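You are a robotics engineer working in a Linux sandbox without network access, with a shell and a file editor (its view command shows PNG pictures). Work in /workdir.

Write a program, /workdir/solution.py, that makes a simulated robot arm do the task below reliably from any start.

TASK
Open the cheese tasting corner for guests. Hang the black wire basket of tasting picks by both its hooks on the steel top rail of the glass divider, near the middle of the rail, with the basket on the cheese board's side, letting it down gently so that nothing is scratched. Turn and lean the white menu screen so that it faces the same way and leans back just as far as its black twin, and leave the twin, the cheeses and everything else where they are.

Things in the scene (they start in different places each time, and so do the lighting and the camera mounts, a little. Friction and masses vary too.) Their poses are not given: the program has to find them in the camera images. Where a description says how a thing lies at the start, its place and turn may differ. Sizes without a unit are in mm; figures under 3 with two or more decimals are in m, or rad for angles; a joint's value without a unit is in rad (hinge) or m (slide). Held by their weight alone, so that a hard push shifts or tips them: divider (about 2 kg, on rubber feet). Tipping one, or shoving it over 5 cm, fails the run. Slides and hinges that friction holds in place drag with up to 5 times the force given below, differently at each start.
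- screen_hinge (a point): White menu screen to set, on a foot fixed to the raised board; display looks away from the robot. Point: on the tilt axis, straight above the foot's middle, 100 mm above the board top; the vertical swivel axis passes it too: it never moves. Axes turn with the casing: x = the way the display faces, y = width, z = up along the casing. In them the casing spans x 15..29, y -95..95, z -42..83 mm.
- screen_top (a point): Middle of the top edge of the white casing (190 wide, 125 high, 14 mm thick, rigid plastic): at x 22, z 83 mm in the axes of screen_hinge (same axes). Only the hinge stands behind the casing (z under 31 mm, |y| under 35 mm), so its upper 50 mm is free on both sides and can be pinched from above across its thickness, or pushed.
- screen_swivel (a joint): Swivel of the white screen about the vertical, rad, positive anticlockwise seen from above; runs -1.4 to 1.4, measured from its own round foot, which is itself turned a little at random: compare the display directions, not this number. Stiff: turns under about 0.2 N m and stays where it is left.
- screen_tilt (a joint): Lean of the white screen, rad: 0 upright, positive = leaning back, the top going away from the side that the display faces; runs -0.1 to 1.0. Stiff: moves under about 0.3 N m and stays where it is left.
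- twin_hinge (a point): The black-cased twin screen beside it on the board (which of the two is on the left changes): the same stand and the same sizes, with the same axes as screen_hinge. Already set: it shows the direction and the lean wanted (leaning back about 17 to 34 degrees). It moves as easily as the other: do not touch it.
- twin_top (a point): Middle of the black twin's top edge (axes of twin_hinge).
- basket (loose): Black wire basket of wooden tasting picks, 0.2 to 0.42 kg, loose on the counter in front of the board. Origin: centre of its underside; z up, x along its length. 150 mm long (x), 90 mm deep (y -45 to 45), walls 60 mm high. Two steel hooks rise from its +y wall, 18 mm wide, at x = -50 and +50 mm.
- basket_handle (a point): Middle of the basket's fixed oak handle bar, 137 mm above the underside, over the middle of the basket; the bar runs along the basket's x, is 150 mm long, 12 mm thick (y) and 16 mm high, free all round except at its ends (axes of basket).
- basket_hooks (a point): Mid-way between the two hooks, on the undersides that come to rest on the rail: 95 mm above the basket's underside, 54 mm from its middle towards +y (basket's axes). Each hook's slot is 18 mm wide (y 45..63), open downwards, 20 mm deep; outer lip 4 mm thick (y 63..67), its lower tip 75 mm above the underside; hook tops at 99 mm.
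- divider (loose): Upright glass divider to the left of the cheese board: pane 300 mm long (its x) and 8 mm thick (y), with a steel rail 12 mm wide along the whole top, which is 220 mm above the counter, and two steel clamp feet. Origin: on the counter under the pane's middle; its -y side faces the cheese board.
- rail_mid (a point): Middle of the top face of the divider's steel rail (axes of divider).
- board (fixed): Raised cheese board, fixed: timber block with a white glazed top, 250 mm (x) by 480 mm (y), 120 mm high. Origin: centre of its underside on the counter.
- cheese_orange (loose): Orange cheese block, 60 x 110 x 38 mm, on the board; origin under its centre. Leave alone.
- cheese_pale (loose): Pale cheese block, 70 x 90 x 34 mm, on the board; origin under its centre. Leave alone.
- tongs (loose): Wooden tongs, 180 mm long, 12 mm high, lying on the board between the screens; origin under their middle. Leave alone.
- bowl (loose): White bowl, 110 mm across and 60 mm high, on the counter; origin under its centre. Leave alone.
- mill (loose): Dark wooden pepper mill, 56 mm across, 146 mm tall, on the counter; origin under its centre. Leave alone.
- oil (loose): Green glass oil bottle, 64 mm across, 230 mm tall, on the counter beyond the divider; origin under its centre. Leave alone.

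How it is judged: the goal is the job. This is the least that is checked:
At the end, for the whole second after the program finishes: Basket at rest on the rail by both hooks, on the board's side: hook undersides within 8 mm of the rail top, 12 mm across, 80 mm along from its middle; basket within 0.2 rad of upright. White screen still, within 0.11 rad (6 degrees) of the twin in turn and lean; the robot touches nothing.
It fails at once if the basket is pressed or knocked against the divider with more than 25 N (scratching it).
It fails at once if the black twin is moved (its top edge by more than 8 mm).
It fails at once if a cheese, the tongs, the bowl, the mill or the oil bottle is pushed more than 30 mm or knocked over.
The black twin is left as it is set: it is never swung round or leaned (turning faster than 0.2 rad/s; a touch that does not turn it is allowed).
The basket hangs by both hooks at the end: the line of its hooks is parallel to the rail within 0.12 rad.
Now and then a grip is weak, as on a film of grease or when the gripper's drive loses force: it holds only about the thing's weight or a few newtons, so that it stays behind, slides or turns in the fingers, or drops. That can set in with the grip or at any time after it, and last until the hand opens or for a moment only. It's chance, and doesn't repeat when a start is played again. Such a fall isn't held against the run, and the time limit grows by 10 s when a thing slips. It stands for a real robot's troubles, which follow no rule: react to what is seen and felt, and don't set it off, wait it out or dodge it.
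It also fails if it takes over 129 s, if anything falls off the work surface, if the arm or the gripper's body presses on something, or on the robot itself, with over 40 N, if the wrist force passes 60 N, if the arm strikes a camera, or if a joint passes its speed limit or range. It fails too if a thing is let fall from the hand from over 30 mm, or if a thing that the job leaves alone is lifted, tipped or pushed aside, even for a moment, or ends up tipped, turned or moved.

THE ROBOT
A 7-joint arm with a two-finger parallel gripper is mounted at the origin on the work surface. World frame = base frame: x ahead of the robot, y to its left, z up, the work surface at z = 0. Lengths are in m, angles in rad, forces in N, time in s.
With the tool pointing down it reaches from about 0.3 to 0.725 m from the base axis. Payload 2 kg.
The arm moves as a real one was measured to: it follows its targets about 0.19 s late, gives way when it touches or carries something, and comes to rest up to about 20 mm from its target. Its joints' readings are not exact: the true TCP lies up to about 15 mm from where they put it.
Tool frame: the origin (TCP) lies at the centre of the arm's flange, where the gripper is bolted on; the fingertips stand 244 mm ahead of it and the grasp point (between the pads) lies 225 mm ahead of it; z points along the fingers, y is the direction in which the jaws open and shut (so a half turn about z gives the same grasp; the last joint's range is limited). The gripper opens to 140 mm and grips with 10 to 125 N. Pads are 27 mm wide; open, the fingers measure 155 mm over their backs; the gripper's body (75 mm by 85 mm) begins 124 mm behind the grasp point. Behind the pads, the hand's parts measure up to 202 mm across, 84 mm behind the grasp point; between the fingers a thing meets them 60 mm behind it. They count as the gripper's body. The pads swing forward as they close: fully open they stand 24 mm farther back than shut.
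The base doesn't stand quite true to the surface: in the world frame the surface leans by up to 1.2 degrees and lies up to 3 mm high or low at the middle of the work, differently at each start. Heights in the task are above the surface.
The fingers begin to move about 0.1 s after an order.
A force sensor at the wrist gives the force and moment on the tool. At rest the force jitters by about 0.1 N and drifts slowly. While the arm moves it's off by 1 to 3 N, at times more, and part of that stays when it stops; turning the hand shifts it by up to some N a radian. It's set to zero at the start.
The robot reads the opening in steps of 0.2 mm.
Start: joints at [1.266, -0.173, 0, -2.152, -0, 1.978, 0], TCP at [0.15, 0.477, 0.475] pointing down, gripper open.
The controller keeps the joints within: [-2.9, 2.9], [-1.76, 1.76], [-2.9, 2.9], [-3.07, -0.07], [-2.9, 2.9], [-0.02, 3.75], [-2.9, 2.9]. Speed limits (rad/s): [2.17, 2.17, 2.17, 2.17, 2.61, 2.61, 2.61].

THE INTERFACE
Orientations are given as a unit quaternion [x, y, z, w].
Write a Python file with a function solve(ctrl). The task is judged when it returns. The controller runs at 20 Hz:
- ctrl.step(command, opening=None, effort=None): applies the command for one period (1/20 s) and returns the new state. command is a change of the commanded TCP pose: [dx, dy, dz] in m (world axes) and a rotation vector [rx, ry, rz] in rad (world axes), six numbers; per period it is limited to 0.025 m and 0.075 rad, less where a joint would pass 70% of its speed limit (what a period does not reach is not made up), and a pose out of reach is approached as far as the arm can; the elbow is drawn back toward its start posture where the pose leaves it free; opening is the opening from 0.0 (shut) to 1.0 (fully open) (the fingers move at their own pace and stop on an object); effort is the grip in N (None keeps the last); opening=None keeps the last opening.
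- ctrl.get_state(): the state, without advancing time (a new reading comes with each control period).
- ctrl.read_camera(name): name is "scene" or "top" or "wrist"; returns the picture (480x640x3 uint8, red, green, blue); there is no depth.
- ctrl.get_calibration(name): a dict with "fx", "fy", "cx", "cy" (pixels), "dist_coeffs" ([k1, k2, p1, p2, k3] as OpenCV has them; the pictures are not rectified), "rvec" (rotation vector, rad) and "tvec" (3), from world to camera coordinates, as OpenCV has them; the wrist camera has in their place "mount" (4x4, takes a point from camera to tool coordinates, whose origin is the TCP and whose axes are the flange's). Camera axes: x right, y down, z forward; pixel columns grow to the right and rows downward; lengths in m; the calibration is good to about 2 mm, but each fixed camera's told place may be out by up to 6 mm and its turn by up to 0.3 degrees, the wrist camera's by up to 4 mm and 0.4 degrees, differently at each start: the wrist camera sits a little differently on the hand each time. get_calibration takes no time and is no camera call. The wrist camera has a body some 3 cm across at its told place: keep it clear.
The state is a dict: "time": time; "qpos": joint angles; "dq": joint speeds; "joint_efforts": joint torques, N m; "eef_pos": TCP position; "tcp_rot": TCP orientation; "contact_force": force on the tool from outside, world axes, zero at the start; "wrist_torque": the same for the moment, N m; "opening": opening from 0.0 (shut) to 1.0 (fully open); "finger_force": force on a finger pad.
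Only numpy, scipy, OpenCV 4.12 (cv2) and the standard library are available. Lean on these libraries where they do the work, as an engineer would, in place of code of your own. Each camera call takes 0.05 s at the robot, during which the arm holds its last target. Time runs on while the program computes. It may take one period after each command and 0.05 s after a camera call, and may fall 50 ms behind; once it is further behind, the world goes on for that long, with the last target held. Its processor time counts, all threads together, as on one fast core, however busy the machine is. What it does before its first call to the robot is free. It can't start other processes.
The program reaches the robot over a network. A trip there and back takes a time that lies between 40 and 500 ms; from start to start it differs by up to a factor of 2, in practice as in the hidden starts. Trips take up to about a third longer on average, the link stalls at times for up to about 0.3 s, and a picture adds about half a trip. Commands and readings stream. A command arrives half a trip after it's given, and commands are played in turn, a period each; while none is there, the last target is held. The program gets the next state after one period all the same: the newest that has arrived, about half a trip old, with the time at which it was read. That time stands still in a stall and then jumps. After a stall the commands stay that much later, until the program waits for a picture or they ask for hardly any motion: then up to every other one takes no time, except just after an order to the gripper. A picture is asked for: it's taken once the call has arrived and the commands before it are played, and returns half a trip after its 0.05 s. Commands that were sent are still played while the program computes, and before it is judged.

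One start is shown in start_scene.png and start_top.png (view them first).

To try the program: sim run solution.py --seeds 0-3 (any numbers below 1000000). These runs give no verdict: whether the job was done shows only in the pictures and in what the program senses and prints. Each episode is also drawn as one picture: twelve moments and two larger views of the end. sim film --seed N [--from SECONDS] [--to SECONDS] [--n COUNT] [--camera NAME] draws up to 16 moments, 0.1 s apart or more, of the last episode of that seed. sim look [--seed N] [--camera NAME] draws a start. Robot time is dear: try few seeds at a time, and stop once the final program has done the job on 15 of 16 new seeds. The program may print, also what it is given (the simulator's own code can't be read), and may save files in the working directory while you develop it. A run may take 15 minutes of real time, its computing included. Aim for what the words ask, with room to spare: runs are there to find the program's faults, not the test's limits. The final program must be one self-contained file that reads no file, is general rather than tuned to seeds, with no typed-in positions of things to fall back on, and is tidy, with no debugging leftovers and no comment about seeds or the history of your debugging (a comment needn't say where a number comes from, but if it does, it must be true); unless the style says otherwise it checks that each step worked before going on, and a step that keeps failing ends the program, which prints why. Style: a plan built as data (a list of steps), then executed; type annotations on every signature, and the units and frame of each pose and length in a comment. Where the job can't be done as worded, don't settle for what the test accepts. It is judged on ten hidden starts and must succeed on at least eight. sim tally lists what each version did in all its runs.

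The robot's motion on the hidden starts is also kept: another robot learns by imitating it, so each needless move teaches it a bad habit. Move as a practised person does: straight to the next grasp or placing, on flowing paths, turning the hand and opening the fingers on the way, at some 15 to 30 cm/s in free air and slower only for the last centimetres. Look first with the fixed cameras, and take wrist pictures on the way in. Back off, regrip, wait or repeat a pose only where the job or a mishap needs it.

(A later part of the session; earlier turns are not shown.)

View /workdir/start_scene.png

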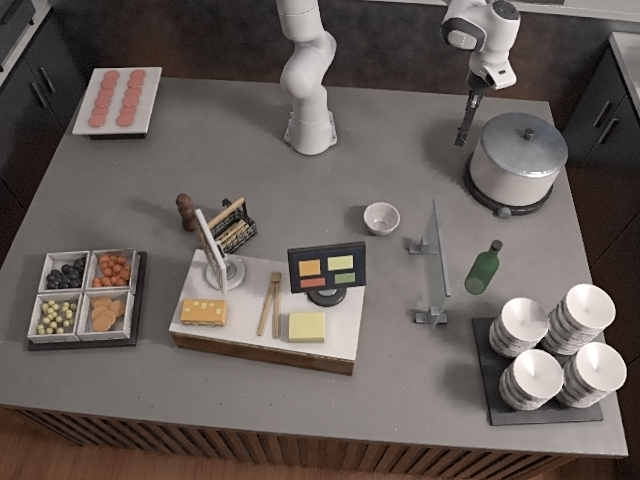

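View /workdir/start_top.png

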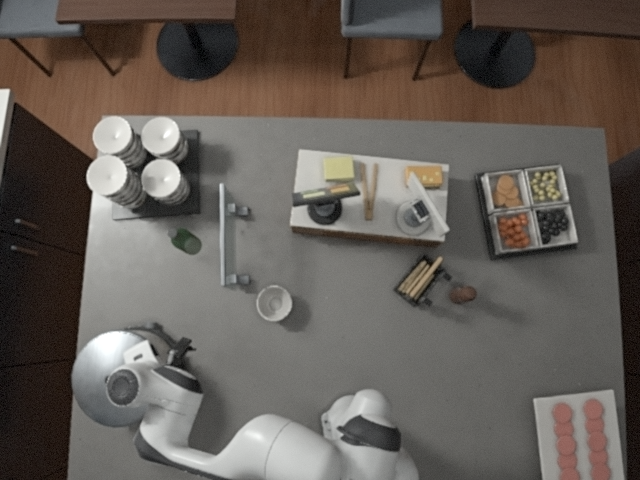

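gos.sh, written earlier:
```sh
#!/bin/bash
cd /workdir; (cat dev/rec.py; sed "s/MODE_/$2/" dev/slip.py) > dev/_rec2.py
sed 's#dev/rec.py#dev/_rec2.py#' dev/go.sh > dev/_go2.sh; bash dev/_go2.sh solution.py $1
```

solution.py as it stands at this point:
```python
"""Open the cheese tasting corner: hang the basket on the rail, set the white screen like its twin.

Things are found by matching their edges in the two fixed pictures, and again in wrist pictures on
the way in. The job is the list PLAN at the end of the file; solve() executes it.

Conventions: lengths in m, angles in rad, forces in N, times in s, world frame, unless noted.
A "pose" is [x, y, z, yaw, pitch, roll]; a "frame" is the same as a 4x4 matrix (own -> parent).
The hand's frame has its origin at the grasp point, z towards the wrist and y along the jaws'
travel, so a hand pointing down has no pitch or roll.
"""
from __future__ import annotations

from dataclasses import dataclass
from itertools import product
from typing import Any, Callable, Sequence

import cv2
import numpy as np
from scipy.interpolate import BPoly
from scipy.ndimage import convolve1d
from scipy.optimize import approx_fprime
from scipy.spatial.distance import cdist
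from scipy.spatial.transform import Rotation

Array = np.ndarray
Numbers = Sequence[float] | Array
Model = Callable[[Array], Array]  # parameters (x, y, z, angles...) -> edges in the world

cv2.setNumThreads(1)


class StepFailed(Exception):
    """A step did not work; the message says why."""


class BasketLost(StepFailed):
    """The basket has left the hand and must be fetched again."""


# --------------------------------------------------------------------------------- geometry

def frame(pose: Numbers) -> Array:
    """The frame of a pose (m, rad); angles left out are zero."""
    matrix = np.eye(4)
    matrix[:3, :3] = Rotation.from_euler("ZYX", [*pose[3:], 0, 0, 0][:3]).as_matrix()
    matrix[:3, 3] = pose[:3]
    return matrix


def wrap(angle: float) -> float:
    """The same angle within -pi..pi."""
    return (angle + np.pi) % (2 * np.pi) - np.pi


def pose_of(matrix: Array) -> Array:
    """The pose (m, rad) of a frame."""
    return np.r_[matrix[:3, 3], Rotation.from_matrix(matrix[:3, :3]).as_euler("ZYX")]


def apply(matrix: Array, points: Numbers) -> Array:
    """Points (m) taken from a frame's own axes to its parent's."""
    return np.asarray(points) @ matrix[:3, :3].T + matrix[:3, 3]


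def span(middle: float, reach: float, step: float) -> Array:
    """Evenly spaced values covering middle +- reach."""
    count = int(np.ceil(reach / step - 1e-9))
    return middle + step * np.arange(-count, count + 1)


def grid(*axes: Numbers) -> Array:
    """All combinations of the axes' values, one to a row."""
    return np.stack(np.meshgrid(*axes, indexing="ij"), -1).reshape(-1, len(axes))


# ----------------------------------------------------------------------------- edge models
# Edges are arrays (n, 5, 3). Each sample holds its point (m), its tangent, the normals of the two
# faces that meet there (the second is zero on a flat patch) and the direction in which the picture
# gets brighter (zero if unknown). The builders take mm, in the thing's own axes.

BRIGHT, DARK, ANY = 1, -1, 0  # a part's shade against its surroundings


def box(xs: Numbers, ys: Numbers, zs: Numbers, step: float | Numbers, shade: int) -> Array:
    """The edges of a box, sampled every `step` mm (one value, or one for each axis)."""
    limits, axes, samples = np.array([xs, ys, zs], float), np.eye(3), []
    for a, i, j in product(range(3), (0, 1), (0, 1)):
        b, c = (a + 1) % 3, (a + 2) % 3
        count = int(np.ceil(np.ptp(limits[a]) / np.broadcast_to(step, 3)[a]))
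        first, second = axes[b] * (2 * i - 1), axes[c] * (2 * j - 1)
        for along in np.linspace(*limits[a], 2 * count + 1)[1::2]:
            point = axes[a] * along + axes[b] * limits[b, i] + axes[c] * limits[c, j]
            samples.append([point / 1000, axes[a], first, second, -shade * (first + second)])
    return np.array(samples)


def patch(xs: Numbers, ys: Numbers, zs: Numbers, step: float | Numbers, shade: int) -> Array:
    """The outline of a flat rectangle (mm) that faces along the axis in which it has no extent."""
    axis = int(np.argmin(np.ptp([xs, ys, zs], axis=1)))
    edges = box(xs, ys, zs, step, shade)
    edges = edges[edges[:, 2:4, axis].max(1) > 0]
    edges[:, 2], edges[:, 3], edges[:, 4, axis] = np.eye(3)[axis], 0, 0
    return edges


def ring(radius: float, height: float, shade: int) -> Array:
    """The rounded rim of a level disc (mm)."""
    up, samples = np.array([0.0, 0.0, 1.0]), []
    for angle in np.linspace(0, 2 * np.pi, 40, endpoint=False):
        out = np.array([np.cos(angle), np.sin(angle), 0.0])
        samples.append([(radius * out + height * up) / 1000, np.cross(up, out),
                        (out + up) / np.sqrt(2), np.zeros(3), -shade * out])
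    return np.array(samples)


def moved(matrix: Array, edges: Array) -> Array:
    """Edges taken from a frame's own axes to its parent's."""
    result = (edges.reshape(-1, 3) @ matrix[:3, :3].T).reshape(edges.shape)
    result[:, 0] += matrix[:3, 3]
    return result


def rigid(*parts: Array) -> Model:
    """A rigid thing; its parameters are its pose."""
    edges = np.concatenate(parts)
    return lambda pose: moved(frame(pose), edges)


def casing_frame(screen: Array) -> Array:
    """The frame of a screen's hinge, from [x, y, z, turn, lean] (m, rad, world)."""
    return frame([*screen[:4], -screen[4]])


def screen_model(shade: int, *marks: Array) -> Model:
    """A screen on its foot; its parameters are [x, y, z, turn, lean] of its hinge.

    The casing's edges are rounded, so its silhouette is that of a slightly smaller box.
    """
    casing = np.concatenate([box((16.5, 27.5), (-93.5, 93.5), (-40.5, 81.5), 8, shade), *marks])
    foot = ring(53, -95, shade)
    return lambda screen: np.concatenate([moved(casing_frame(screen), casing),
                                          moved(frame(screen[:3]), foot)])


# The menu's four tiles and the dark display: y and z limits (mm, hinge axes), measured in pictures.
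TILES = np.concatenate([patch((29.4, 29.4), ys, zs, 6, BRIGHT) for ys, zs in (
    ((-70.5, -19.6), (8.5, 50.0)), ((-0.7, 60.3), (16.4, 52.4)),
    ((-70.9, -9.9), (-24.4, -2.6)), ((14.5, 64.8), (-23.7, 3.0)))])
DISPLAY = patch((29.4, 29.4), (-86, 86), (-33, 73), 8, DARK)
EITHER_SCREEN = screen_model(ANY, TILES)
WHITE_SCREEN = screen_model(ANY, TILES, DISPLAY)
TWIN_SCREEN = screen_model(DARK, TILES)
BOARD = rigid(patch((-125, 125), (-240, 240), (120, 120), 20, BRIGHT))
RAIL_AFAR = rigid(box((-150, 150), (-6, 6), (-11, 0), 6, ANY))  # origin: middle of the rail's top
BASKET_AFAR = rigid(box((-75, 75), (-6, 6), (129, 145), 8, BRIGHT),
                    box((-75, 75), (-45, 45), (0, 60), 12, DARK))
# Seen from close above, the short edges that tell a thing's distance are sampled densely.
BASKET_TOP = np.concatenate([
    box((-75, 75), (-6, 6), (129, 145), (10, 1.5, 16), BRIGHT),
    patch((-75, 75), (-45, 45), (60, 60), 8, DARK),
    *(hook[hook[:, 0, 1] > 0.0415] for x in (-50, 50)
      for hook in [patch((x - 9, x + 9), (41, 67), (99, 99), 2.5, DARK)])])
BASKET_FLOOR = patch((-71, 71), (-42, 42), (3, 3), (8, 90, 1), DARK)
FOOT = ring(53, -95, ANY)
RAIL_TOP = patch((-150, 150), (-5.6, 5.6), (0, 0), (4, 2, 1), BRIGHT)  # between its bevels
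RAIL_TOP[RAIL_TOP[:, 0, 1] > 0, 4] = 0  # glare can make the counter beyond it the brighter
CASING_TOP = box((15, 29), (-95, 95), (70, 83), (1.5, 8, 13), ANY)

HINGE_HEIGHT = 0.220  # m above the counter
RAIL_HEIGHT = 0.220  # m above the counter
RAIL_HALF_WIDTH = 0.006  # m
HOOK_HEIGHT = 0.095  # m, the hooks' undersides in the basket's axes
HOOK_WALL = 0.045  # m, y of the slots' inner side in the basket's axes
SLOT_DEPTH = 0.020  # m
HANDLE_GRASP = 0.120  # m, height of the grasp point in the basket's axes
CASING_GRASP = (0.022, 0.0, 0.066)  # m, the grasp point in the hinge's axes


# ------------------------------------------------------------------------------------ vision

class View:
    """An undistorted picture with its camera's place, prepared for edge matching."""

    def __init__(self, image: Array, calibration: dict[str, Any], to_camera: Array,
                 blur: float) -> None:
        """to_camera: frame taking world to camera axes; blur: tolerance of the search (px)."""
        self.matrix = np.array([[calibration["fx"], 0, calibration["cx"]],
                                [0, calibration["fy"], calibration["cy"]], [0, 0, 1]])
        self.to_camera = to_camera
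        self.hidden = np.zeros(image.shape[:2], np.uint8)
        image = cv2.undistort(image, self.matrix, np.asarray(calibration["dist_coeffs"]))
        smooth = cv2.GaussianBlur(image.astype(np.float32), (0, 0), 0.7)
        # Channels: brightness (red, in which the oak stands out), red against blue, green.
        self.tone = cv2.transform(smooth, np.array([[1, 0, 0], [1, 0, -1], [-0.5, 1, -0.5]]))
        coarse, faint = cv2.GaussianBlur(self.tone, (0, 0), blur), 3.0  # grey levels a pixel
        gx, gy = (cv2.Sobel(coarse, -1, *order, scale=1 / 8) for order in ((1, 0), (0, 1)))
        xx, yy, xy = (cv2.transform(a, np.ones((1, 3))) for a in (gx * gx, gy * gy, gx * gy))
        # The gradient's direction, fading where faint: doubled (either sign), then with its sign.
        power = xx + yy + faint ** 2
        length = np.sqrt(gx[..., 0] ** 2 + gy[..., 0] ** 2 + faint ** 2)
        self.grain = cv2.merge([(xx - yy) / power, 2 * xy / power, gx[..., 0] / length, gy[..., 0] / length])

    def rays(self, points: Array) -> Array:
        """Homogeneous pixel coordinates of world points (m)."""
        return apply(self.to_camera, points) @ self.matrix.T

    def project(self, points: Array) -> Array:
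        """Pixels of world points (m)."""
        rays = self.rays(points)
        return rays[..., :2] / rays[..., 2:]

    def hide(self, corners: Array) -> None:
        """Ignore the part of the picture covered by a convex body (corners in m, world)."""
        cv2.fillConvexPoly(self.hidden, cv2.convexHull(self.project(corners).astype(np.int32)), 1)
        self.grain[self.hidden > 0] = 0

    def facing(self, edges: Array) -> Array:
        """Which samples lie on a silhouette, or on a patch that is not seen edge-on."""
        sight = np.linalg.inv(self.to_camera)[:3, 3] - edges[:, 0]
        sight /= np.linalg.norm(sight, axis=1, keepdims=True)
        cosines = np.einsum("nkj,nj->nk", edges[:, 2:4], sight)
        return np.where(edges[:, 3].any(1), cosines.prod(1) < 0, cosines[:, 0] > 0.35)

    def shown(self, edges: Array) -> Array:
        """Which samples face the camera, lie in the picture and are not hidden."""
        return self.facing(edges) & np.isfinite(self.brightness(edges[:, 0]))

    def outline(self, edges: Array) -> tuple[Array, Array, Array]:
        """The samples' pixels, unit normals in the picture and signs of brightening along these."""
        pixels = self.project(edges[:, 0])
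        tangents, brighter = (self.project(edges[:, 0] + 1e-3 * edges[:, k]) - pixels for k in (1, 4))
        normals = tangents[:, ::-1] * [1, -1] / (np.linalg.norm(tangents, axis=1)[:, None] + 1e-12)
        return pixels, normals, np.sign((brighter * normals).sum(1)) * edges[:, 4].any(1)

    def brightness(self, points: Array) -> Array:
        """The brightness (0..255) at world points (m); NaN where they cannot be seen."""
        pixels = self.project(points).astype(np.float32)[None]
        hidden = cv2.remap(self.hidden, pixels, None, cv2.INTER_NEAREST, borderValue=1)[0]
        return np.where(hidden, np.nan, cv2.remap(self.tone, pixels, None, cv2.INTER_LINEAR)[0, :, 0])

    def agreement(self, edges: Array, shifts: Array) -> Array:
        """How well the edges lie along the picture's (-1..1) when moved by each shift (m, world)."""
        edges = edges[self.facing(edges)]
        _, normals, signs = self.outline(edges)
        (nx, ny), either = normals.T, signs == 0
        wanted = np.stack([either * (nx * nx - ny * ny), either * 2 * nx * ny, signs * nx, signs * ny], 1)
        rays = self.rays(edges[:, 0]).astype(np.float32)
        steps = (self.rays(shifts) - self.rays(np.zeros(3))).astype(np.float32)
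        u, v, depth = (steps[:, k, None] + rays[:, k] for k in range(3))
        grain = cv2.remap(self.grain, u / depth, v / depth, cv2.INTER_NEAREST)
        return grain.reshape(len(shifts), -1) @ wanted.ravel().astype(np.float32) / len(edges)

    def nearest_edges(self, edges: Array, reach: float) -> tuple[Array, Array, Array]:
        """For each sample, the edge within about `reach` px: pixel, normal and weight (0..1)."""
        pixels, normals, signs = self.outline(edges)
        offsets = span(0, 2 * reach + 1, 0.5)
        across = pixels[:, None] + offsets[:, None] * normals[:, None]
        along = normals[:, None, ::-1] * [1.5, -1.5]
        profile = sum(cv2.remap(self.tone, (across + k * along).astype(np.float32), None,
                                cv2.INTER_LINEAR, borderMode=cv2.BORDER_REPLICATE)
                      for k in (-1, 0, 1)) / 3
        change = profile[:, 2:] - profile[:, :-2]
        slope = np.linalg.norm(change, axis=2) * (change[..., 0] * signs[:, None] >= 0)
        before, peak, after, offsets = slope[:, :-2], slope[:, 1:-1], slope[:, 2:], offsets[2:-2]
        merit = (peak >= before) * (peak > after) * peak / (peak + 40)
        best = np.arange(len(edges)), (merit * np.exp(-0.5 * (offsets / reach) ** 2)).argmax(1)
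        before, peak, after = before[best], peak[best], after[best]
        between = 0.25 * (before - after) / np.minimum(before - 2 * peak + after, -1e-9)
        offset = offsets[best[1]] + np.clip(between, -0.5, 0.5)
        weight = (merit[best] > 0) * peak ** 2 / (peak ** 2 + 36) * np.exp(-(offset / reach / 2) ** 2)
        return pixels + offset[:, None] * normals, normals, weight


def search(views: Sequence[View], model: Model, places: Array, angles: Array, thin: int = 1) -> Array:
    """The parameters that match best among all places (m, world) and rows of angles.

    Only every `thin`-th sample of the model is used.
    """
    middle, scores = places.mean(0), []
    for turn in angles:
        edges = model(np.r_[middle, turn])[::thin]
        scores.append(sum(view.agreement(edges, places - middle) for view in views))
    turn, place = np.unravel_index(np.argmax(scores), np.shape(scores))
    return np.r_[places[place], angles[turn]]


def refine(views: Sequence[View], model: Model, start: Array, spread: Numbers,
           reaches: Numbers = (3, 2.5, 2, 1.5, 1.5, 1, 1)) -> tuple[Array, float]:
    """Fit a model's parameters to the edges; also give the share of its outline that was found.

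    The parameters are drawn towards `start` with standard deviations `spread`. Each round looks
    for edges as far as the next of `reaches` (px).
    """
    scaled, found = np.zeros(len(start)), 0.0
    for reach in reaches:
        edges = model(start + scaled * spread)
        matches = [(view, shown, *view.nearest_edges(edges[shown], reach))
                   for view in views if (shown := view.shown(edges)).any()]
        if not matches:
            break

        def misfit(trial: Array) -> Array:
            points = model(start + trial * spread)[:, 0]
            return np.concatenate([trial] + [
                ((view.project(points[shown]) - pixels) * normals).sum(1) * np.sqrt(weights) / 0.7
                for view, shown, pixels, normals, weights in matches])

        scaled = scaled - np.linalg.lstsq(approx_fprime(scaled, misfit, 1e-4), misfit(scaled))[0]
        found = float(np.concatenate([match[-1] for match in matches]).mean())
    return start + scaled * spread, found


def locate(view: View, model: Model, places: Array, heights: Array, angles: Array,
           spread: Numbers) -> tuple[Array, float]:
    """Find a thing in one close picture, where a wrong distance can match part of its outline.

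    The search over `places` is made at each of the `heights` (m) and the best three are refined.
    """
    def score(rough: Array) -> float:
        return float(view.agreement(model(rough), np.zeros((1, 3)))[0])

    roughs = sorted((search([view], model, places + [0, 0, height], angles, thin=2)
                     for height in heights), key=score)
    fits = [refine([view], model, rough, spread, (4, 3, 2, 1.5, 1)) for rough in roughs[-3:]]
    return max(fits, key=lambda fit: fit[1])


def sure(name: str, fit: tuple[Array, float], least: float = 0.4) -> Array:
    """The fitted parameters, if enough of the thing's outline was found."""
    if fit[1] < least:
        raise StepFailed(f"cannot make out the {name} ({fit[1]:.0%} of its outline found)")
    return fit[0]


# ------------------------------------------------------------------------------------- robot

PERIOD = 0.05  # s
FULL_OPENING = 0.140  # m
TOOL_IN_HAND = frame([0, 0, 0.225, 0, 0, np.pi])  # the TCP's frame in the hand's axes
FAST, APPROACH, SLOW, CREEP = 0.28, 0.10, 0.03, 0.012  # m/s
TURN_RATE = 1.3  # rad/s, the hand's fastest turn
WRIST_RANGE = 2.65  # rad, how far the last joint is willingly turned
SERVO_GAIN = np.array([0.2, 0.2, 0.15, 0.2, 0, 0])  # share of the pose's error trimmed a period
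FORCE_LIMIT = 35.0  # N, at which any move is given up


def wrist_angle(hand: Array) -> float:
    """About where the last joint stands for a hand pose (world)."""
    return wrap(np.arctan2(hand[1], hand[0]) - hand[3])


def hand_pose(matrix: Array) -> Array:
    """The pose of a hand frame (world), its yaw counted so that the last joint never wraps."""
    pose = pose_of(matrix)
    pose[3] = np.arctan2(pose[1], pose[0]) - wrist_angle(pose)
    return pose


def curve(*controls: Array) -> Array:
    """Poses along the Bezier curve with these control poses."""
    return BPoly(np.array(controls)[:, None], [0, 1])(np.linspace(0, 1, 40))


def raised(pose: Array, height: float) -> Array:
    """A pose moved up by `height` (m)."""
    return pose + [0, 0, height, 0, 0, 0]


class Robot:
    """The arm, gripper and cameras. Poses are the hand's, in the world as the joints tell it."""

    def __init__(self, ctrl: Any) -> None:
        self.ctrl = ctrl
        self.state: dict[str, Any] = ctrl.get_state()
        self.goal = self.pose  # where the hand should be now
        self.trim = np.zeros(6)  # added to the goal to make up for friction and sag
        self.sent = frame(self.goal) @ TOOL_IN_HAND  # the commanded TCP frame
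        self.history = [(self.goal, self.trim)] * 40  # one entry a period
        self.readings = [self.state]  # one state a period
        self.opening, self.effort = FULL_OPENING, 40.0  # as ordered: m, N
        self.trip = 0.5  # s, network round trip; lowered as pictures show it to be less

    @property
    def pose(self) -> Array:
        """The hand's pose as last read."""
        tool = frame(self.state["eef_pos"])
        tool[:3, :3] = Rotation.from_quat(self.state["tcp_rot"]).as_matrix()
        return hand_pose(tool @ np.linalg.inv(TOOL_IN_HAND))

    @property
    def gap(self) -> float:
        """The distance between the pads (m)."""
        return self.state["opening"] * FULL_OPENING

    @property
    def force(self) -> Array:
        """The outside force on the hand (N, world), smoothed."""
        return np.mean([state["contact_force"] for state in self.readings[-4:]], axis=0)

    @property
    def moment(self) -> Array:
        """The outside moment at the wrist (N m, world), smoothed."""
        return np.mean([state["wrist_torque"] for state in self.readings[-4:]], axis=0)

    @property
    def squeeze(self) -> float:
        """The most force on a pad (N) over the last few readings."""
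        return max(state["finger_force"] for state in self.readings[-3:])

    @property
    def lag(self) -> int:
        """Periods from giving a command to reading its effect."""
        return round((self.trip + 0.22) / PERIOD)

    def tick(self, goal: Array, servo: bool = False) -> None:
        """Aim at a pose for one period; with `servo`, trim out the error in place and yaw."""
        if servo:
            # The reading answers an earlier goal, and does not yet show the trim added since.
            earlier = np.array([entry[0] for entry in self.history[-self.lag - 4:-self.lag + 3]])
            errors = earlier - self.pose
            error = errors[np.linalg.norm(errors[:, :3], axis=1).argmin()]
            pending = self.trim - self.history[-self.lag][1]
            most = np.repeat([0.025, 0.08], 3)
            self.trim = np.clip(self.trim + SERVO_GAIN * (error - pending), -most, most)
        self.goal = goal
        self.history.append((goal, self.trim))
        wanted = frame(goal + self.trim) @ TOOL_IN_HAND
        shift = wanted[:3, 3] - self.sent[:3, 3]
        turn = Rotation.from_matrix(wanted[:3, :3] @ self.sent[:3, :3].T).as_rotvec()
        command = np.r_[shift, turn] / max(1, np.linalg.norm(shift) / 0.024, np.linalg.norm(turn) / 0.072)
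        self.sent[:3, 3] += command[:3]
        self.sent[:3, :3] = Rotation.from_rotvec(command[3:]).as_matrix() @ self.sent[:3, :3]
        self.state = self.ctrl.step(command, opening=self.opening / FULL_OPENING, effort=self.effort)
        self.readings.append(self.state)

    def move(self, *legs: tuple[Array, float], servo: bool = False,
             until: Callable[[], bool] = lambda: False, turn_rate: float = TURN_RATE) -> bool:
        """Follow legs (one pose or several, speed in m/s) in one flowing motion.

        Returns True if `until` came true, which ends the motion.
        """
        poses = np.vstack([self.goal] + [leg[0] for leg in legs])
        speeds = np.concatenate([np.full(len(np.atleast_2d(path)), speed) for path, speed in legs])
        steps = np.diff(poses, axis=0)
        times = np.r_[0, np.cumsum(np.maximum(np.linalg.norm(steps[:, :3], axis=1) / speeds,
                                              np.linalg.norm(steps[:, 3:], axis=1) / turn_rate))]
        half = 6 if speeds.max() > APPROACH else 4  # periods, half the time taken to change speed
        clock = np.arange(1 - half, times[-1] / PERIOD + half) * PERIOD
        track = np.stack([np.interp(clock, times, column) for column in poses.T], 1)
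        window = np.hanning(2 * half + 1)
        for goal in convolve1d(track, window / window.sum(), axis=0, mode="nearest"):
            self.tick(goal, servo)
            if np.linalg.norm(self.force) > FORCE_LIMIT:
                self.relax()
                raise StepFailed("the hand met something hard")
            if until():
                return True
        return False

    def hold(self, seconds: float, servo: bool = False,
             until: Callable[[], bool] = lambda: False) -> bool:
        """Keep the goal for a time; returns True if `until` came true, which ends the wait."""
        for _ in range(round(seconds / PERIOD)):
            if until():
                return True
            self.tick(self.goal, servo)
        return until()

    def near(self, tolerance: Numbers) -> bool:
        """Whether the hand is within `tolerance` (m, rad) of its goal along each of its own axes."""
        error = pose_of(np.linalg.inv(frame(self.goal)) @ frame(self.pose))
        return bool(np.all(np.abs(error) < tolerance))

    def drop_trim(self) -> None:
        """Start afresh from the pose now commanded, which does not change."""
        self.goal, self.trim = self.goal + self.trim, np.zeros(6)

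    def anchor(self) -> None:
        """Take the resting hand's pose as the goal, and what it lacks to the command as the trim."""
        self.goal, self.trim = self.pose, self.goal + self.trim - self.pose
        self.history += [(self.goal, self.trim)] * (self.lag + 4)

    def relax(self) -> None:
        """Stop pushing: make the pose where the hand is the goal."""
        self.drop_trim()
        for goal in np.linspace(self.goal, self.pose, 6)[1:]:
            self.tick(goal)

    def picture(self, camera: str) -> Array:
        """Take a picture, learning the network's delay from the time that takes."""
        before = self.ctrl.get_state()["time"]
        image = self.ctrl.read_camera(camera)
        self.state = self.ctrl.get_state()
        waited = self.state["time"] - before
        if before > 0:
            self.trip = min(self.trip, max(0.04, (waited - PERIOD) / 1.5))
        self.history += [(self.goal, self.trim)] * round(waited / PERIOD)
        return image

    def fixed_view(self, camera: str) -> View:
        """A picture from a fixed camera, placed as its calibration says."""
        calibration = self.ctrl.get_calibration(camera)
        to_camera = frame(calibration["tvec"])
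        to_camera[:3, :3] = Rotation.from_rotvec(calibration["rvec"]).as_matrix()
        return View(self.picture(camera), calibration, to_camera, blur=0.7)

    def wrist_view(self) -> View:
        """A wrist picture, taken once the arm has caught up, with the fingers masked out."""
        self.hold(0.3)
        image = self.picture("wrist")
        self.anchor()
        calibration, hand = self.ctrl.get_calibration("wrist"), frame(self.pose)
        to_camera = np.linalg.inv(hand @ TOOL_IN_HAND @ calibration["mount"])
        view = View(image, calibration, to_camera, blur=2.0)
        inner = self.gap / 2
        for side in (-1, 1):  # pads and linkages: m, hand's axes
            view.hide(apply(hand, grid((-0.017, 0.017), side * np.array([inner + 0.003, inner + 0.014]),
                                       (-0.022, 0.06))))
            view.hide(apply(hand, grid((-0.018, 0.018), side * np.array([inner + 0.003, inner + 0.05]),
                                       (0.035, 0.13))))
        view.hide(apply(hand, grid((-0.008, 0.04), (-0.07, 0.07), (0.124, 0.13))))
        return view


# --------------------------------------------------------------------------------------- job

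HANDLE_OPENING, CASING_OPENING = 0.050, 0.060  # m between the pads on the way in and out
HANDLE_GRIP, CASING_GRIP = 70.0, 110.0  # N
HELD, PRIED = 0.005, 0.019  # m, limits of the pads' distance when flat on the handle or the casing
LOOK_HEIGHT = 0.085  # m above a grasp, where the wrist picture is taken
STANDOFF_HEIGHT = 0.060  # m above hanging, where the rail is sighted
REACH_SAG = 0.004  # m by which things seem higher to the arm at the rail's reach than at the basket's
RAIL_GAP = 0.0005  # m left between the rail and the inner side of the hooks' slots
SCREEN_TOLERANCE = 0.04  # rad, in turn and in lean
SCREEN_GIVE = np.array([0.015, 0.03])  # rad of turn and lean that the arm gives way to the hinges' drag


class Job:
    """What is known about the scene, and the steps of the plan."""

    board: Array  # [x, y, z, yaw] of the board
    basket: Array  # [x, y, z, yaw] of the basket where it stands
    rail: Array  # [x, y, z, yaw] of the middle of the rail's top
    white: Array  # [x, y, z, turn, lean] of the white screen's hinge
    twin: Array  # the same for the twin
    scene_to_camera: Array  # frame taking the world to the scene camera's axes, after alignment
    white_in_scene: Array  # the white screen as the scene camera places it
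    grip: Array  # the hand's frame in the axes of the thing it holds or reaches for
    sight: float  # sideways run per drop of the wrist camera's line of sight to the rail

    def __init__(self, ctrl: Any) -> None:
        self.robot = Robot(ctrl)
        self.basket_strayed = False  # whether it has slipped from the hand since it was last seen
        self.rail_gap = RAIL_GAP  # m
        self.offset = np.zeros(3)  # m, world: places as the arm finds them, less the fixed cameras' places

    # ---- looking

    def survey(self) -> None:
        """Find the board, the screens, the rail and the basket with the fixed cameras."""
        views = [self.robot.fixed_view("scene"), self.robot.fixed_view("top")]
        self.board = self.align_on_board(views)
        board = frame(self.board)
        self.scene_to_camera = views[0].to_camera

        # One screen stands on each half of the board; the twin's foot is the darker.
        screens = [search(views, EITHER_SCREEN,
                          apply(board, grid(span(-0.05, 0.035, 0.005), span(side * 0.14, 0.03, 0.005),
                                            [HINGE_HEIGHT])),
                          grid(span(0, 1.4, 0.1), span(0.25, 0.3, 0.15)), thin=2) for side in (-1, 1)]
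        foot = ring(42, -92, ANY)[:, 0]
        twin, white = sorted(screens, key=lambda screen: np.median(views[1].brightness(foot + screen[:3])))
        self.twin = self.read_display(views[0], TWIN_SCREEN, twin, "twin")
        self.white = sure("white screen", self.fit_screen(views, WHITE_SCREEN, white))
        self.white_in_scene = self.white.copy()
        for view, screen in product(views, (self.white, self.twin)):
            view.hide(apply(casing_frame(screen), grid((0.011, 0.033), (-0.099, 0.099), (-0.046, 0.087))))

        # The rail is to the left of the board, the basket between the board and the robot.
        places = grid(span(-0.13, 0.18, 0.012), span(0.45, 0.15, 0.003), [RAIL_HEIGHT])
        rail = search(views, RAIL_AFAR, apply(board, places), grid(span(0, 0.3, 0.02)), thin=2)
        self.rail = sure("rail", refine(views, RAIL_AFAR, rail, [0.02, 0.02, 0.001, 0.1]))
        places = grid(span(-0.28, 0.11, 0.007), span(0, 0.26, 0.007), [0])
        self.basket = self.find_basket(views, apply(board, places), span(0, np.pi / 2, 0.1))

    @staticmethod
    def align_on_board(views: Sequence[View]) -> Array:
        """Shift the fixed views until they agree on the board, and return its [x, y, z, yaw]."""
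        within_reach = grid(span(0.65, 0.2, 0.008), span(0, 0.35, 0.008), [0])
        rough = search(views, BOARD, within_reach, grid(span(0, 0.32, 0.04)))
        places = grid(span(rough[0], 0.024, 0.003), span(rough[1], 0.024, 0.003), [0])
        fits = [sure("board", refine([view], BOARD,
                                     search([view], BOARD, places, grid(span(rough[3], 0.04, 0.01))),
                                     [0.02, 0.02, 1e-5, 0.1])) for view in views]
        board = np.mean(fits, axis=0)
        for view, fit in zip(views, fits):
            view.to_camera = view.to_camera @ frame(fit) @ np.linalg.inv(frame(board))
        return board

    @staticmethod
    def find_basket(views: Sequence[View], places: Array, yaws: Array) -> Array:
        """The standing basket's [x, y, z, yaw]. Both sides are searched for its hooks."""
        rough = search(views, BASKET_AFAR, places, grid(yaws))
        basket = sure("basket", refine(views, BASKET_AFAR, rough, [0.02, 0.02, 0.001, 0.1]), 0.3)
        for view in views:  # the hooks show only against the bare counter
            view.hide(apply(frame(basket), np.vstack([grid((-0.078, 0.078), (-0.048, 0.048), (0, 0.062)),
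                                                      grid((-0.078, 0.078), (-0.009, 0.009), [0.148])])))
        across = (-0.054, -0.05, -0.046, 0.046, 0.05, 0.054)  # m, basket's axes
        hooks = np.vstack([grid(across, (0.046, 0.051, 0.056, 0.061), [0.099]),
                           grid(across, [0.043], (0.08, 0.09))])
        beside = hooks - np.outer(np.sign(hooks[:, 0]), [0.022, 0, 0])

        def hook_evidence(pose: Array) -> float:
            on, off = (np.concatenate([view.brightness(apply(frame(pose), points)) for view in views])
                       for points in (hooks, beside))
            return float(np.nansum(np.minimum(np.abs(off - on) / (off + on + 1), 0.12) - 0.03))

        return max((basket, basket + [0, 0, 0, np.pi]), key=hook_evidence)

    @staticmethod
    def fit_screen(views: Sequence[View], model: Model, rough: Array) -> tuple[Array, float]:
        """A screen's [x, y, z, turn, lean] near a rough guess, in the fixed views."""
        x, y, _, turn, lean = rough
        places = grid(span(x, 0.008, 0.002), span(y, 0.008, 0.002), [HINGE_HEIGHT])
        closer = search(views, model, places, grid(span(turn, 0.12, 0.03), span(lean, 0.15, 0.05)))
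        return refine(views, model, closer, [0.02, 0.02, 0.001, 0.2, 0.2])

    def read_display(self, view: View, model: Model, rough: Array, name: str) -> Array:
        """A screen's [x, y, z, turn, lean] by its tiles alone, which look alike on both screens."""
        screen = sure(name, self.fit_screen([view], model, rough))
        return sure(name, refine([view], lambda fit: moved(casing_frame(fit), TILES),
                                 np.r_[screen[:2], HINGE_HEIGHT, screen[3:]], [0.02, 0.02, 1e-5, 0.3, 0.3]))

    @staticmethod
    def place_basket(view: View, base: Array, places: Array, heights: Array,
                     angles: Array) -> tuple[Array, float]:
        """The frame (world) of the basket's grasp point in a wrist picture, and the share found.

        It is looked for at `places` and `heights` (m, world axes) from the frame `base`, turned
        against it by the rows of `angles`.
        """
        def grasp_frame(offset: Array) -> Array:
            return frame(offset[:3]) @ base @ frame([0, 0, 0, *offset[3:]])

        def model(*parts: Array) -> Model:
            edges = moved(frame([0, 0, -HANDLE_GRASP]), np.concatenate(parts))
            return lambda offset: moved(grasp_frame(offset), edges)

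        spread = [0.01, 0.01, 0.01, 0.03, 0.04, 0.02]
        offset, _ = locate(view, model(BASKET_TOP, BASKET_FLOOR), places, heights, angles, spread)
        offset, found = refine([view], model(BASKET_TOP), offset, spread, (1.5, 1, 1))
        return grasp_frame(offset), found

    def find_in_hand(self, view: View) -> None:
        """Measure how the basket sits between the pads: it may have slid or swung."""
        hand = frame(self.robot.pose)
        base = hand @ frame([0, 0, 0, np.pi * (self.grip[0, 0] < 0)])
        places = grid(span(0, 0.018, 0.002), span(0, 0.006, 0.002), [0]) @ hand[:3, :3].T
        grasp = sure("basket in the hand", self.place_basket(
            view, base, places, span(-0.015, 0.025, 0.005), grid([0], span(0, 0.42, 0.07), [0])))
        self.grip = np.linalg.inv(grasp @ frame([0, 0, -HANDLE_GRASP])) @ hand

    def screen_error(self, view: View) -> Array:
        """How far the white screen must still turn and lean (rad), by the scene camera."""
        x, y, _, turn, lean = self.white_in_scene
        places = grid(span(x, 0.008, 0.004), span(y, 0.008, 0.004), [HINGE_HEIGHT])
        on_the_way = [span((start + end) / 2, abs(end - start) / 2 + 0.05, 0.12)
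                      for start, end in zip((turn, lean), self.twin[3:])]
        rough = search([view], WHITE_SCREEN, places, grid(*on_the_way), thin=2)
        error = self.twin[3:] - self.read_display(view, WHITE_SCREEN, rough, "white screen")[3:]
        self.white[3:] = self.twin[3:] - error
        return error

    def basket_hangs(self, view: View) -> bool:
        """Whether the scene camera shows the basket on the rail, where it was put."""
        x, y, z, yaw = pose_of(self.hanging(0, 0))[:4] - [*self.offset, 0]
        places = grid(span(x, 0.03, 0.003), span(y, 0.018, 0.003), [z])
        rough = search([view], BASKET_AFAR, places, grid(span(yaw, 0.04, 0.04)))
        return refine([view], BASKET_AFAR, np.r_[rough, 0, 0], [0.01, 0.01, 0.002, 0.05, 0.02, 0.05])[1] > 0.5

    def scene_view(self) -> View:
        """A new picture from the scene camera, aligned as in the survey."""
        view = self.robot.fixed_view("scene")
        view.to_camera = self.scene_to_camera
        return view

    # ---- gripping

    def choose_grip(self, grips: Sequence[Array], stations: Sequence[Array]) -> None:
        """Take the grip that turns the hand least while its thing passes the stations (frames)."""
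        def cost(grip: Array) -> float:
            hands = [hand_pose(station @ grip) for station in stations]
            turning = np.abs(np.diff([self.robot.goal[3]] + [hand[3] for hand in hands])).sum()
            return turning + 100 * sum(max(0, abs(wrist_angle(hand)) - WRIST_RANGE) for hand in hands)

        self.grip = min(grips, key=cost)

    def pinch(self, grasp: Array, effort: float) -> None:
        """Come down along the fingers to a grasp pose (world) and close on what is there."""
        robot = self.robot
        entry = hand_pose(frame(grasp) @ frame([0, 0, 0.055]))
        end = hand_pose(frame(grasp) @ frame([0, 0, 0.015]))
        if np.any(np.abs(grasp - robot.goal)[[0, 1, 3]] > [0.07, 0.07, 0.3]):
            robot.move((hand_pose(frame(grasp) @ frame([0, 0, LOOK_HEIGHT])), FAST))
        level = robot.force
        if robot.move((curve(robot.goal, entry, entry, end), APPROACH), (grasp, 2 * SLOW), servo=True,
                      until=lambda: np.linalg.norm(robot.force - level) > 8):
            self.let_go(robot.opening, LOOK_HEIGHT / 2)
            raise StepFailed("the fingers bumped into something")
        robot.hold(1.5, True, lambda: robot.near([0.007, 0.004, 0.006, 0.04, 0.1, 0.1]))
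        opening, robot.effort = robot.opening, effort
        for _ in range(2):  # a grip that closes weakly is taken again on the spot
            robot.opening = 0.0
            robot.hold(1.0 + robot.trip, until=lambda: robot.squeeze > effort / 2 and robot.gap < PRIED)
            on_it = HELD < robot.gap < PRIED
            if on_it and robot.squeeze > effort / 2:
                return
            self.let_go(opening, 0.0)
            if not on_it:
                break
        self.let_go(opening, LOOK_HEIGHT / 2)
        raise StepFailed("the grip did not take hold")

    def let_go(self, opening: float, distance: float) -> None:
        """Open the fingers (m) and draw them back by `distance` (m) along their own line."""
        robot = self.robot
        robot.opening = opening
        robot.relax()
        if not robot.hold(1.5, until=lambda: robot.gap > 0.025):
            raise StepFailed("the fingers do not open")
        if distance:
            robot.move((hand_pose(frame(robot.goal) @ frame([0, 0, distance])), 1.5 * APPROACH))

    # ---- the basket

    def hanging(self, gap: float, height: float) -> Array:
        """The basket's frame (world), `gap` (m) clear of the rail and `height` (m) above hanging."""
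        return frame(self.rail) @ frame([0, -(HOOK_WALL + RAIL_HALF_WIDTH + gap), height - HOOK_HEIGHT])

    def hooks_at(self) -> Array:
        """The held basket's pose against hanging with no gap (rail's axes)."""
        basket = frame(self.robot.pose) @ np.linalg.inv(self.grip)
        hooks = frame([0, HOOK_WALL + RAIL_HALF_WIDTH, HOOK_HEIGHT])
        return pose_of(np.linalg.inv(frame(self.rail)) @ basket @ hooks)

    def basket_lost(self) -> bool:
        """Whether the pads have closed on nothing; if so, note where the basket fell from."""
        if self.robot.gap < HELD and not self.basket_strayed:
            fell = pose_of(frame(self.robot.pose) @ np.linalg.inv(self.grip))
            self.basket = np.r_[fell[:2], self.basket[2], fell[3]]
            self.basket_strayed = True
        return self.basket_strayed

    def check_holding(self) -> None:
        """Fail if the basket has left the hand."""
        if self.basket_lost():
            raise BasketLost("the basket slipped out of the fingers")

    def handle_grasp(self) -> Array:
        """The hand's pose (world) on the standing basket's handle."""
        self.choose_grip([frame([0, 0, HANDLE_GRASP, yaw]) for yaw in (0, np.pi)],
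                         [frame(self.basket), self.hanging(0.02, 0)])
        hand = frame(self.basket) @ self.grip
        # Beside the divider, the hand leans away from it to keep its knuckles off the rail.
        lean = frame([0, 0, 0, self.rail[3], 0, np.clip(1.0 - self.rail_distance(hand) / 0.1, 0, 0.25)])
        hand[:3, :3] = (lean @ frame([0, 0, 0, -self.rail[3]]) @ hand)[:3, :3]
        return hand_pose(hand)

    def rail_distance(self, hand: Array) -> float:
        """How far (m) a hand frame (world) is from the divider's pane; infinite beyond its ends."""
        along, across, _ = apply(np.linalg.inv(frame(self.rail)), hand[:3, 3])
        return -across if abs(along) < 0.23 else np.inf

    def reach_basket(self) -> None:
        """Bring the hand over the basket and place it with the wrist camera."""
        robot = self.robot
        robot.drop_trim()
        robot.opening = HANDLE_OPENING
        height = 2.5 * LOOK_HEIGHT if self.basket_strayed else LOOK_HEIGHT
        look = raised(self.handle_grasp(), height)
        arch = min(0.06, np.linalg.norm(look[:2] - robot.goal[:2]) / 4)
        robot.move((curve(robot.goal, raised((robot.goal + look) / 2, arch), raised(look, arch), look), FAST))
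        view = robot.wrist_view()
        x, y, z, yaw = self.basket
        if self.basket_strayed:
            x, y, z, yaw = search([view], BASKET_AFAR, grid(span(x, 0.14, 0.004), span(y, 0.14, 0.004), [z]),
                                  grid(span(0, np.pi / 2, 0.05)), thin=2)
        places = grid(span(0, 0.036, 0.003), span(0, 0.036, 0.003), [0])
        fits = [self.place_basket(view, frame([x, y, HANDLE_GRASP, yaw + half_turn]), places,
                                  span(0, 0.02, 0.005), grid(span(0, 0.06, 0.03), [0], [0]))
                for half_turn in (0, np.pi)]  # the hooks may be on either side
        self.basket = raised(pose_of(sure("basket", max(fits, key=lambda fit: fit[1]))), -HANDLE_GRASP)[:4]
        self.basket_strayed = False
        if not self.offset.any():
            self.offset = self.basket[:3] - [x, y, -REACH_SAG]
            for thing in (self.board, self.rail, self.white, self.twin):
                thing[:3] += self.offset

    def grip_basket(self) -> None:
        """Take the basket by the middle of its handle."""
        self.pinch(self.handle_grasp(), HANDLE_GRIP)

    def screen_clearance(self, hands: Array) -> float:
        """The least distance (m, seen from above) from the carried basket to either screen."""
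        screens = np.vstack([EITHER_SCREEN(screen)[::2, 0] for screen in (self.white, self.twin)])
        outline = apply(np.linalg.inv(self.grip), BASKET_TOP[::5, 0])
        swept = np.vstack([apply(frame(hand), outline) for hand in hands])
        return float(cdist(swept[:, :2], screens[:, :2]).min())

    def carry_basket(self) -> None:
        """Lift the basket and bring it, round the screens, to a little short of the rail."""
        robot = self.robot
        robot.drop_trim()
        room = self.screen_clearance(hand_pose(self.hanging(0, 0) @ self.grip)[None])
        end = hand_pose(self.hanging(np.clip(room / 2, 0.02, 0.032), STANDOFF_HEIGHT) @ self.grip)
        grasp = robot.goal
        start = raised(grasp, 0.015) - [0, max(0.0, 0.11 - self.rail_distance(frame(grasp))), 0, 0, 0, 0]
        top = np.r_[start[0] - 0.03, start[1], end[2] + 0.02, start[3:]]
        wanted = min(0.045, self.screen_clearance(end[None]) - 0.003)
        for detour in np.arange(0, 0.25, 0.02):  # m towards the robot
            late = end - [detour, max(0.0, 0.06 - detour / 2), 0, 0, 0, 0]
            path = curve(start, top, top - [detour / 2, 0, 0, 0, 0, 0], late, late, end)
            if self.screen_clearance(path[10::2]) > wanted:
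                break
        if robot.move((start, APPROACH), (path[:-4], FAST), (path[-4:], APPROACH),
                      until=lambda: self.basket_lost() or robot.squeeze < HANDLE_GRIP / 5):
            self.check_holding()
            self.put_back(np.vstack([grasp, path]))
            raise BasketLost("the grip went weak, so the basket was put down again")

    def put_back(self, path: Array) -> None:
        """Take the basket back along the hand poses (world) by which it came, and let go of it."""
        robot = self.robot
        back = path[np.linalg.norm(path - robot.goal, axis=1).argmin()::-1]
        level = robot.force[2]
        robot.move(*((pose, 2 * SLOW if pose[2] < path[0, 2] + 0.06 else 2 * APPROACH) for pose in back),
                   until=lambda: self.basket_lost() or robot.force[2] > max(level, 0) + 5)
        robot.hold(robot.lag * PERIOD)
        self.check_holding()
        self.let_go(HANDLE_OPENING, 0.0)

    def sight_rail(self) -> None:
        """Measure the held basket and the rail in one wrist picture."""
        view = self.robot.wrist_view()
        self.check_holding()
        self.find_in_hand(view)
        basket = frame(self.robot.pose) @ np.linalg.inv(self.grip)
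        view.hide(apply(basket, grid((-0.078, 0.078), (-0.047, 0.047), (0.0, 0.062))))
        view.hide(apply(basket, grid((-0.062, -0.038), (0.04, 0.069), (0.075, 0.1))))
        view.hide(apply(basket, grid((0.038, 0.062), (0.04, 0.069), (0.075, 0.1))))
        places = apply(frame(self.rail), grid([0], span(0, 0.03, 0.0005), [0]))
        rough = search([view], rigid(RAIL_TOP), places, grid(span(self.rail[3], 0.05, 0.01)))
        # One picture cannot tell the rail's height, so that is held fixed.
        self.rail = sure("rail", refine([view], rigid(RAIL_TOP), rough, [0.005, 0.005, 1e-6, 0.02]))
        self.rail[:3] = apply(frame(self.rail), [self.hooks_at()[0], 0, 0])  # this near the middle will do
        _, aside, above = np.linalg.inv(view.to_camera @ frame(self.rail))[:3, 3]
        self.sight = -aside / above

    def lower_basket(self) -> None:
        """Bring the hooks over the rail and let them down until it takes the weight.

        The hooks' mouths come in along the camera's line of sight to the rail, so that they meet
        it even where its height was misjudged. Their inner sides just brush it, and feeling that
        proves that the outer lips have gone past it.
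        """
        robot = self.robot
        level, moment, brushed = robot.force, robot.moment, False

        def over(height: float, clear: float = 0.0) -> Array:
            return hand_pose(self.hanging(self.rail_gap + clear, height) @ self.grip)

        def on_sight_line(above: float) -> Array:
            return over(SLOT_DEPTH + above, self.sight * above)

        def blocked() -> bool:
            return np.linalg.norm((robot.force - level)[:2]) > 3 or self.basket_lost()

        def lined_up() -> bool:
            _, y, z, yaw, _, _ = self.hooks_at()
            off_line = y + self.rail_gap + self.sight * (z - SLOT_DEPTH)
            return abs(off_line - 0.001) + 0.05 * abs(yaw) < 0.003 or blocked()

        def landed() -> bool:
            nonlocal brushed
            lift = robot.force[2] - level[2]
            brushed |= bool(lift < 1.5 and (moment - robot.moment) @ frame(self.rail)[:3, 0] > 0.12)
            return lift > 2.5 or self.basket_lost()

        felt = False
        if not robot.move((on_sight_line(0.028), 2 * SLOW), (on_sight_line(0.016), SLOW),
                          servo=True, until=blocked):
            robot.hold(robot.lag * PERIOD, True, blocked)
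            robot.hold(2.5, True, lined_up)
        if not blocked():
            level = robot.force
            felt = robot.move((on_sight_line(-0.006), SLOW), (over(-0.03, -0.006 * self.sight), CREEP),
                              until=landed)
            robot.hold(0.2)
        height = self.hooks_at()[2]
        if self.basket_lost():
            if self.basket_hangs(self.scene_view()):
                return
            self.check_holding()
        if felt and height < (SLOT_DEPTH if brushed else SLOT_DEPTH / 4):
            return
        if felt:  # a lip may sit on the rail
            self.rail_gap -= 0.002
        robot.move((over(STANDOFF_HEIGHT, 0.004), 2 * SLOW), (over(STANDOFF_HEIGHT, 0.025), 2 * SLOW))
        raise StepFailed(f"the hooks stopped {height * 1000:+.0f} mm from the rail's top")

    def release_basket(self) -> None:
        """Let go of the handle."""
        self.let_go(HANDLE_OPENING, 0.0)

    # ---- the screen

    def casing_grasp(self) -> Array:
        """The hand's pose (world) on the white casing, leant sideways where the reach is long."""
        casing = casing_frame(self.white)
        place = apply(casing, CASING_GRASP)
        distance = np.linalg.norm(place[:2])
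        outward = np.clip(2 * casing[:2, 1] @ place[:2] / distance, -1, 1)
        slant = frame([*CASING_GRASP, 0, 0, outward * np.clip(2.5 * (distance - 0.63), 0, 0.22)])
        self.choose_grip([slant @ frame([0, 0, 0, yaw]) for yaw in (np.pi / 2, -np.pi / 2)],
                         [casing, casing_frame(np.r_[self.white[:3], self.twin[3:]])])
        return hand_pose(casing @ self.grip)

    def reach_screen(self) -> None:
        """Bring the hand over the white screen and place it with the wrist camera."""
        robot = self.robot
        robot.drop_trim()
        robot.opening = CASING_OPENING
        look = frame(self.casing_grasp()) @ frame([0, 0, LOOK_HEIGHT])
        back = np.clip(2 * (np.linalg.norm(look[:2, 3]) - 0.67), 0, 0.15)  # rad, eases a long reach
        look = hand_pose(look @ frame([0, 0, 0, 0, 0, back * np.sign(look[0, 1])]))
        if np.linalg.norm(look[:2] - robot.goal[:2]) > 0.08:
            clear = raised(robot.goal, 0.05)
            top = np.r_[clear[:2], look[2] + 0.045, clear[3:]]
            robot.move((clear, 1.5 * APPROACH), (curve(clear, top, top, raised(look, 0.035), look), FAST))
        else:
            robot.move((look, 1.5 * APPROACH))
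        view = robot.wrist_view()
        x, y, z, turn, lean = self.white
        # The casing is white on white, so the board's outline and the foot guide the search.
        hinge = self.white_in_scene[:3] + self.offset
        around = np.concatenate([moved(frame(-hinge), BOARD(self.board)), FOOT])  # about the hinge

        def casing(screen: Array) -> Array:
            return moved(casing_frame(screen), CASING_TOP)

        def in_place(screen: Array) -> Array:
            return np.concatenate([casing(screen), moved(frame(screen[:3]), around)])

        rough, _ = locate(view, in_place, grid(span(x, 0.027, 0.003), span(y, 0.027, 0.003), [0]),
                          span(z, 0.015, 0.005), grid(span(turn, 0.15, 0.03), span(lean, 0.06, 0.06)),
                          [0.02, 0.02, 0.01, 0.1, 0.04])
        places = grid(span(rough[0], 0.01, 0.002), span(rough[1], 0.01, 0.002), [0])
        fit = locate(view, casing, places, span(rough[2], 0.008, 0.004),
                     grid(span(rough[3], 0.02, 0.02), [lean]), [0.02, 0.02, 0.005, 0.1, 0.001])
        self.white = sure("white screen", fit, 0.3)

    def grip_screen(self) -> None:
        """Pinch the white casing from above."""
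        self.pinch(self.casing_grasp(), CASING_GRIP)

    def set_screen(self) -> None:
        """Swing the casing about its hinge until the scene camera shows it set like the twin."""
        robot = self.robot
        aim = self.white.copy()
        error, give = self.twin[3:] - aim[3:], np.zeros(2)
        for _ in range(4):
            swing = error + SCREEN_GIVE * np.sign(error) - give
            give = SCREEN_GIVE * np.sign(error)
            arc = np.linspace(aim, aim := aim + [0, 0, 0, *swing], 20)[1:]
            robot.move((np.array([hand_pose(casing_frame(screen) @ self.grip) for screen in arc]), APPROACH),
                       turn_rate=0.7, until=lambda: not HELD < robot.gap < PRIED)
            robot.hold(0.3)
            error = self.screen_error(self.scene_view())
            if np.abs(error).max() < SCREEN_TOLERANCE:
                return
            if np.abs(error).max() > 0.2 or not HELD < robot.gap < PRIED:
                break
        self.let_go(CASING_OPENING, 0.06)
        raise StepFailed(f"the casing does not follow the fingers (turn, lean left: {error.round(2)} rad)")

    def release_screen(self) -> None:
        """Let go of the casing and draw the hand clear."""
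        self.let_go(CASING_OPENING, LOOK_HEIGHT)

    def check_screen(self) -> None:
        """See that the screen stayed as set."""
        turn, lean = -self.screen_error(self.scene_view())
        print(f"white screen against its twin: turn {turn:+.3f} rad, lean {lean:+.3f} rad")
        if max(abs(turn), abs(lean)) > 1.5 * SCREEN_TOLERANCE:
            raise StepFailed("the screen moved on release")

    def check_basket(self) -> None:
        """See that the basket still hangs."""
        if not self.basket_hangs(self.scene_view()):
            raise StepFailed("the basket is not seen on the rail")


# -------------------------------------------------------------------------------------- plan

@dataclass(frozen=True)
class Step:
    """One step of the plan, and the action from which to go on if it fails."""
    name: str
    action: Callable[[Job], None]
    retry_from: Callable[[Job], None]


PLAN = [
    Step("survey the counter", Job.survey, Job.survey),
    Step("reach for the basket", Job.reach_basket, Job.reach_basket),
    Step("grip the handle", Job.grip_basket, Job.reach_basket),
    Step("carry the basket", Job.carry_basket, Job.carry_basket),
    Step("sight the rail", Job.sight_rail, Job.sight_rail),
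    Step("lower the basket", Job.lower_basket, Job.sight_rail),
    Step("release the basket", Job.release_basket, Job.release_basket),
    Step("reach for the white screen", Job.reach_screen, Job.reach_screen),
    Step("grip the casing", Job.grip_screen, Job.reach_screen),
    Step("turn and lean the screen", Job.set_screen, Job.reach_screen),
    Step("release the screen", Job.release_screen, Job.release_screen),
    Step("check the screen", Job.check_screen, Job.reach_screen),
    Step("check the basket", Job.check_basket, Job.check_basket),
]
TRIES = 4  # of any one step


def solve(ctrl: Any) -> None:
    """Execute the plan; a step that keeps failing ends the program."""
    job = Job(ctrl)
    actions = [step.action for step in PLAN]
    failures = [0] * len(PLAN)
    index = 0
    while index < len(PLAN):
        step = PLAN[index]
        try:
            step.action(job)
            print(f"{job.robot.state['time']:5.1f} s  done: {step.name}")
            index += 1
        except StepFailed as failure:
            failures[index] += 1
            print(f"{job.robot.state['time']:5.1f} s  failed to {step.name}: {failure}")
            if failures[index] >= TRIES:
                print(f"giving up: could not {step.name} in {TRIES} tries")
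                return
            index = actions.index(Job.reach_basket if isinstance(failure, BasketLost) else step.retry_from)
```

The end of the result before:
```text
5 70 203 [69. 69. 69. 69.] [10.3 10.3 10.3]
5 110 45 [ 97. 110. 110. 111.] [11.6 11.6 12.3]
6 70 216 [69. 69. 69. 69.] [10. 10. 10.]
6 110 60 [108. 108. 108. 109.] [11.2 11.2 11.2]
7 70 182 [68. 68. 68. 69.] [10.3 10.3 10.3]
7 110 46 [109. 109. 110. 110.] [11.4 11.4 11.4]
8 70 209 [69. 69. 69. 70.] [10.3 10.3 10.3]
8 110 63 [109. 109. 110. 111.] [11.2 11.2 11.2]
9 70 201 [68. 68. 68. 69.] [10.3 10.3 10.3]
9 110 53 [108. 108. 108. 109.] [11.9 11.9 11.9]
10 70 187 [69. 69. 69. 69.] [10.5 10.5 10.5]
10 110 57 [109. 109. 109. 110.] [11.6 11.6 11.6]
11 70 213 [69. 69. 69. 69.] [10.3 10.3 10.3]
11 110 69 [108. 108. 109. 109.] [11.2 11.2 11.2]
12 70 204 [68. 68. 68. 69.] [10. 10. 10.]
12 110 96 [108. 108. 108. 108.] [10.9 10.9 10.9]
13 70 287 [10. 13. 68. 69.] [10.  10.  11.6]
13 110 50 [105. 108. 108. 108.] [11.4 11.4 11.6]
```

```bash
cd /workdir && python3 - <<'P'
s=open('solution.py').read()
def R(a,b):
    global s
    assert s.count(a)==1,(s.count(a),a); s=s.replace(a,b)
R("HANDLE_GRIP / 5","HANDLE_GRIP / 2")
R("""        self.basket = raised(pose_of(sure("basket", max(fits, key=lambda fit: fit[1]))), -HANDLE_GRASP)[:4]
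""","""        grasp = sure("basket", max(fits, key=lambda fit: fit[1]), 0.3 if self.basket_strayed else 0.4)
        self.basket = raised(pose_of(grasp), -HANDLE_GRASP)[:4]
""")
open('solution.py','w').write(s)
P
cat > dev/slip.py <<'P'

# dev only: emulate mishaps. MODE = (wrist pictures before the drop, ticks after that, weak screen grip)
_MODE=MODE_
_step0=_Rec.step
_S=dict(n=0,w=0)
def _step(s,cmd,opening=None,effort=None):
    pics,ticks,screen=_MODE
    if sum(p[0]=='wrist' for p in s.pics)>=pics and _S['n']<ticks+12:
        _S['n']+=1
        if _S['n']>ticks: opening=0.2
    if screen and _S['w']<2 and effort>100:
        if _S['w']==0 and s.c.get_state()['finger_force']>100: _S['w']=1
        if _S['w']==1:
            if opening>0: _S['w']=2
            else: effort=10
    return _step0(s,cmd,opening,effort)
_Rec.step=_step
P
dev/gos.sh 14 "(2,0,True)"
```

```text
seed 14: ran (45.38 s, 2.47 s of it while the program computed)
  peaks (forces smoothed over 0.04 s; joint_speed as a share of its limit): {'wrist_N': 7.25, 'joint_speed': 0.57}
  printed:
      1.0 s  done: survey the counter
      5.9 s  done: reach for the basket
      8.5 s  done: grip the handle
     11.6 s  done: carry the basket
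     12.5 s  done: sight the rail
     14.5 s  failed to lower the basket: the basket slipped out of the fingers
     16.1 s  done: reach for the basket
     21.8 s  done: grip the handle
     23.6 s  done: carry the basket
     24.5 s  done: sight the rail
     30.9 s  done: lower the basket
       hooks [  0.8   2.7  -4.7   0.6  13.7 -20.6] F [-1.1 -1.   0.2] trip 0.34
     31.5 s  done: release the basket
     35.7 s  done: reach for the white screen
     38.3 s  done: grip the casing
     40.8 s  done: turn and lean the screen
     42.6 s  done: release the screen
    white screen against its twin: turn +0.008 rad, lean -0.018 rad
     43.2 s  done: check the screen
     43.8 s  done: check the basket
seed 14 drawn, picture: /workdir/pics/film_35_14.png
1 run
```

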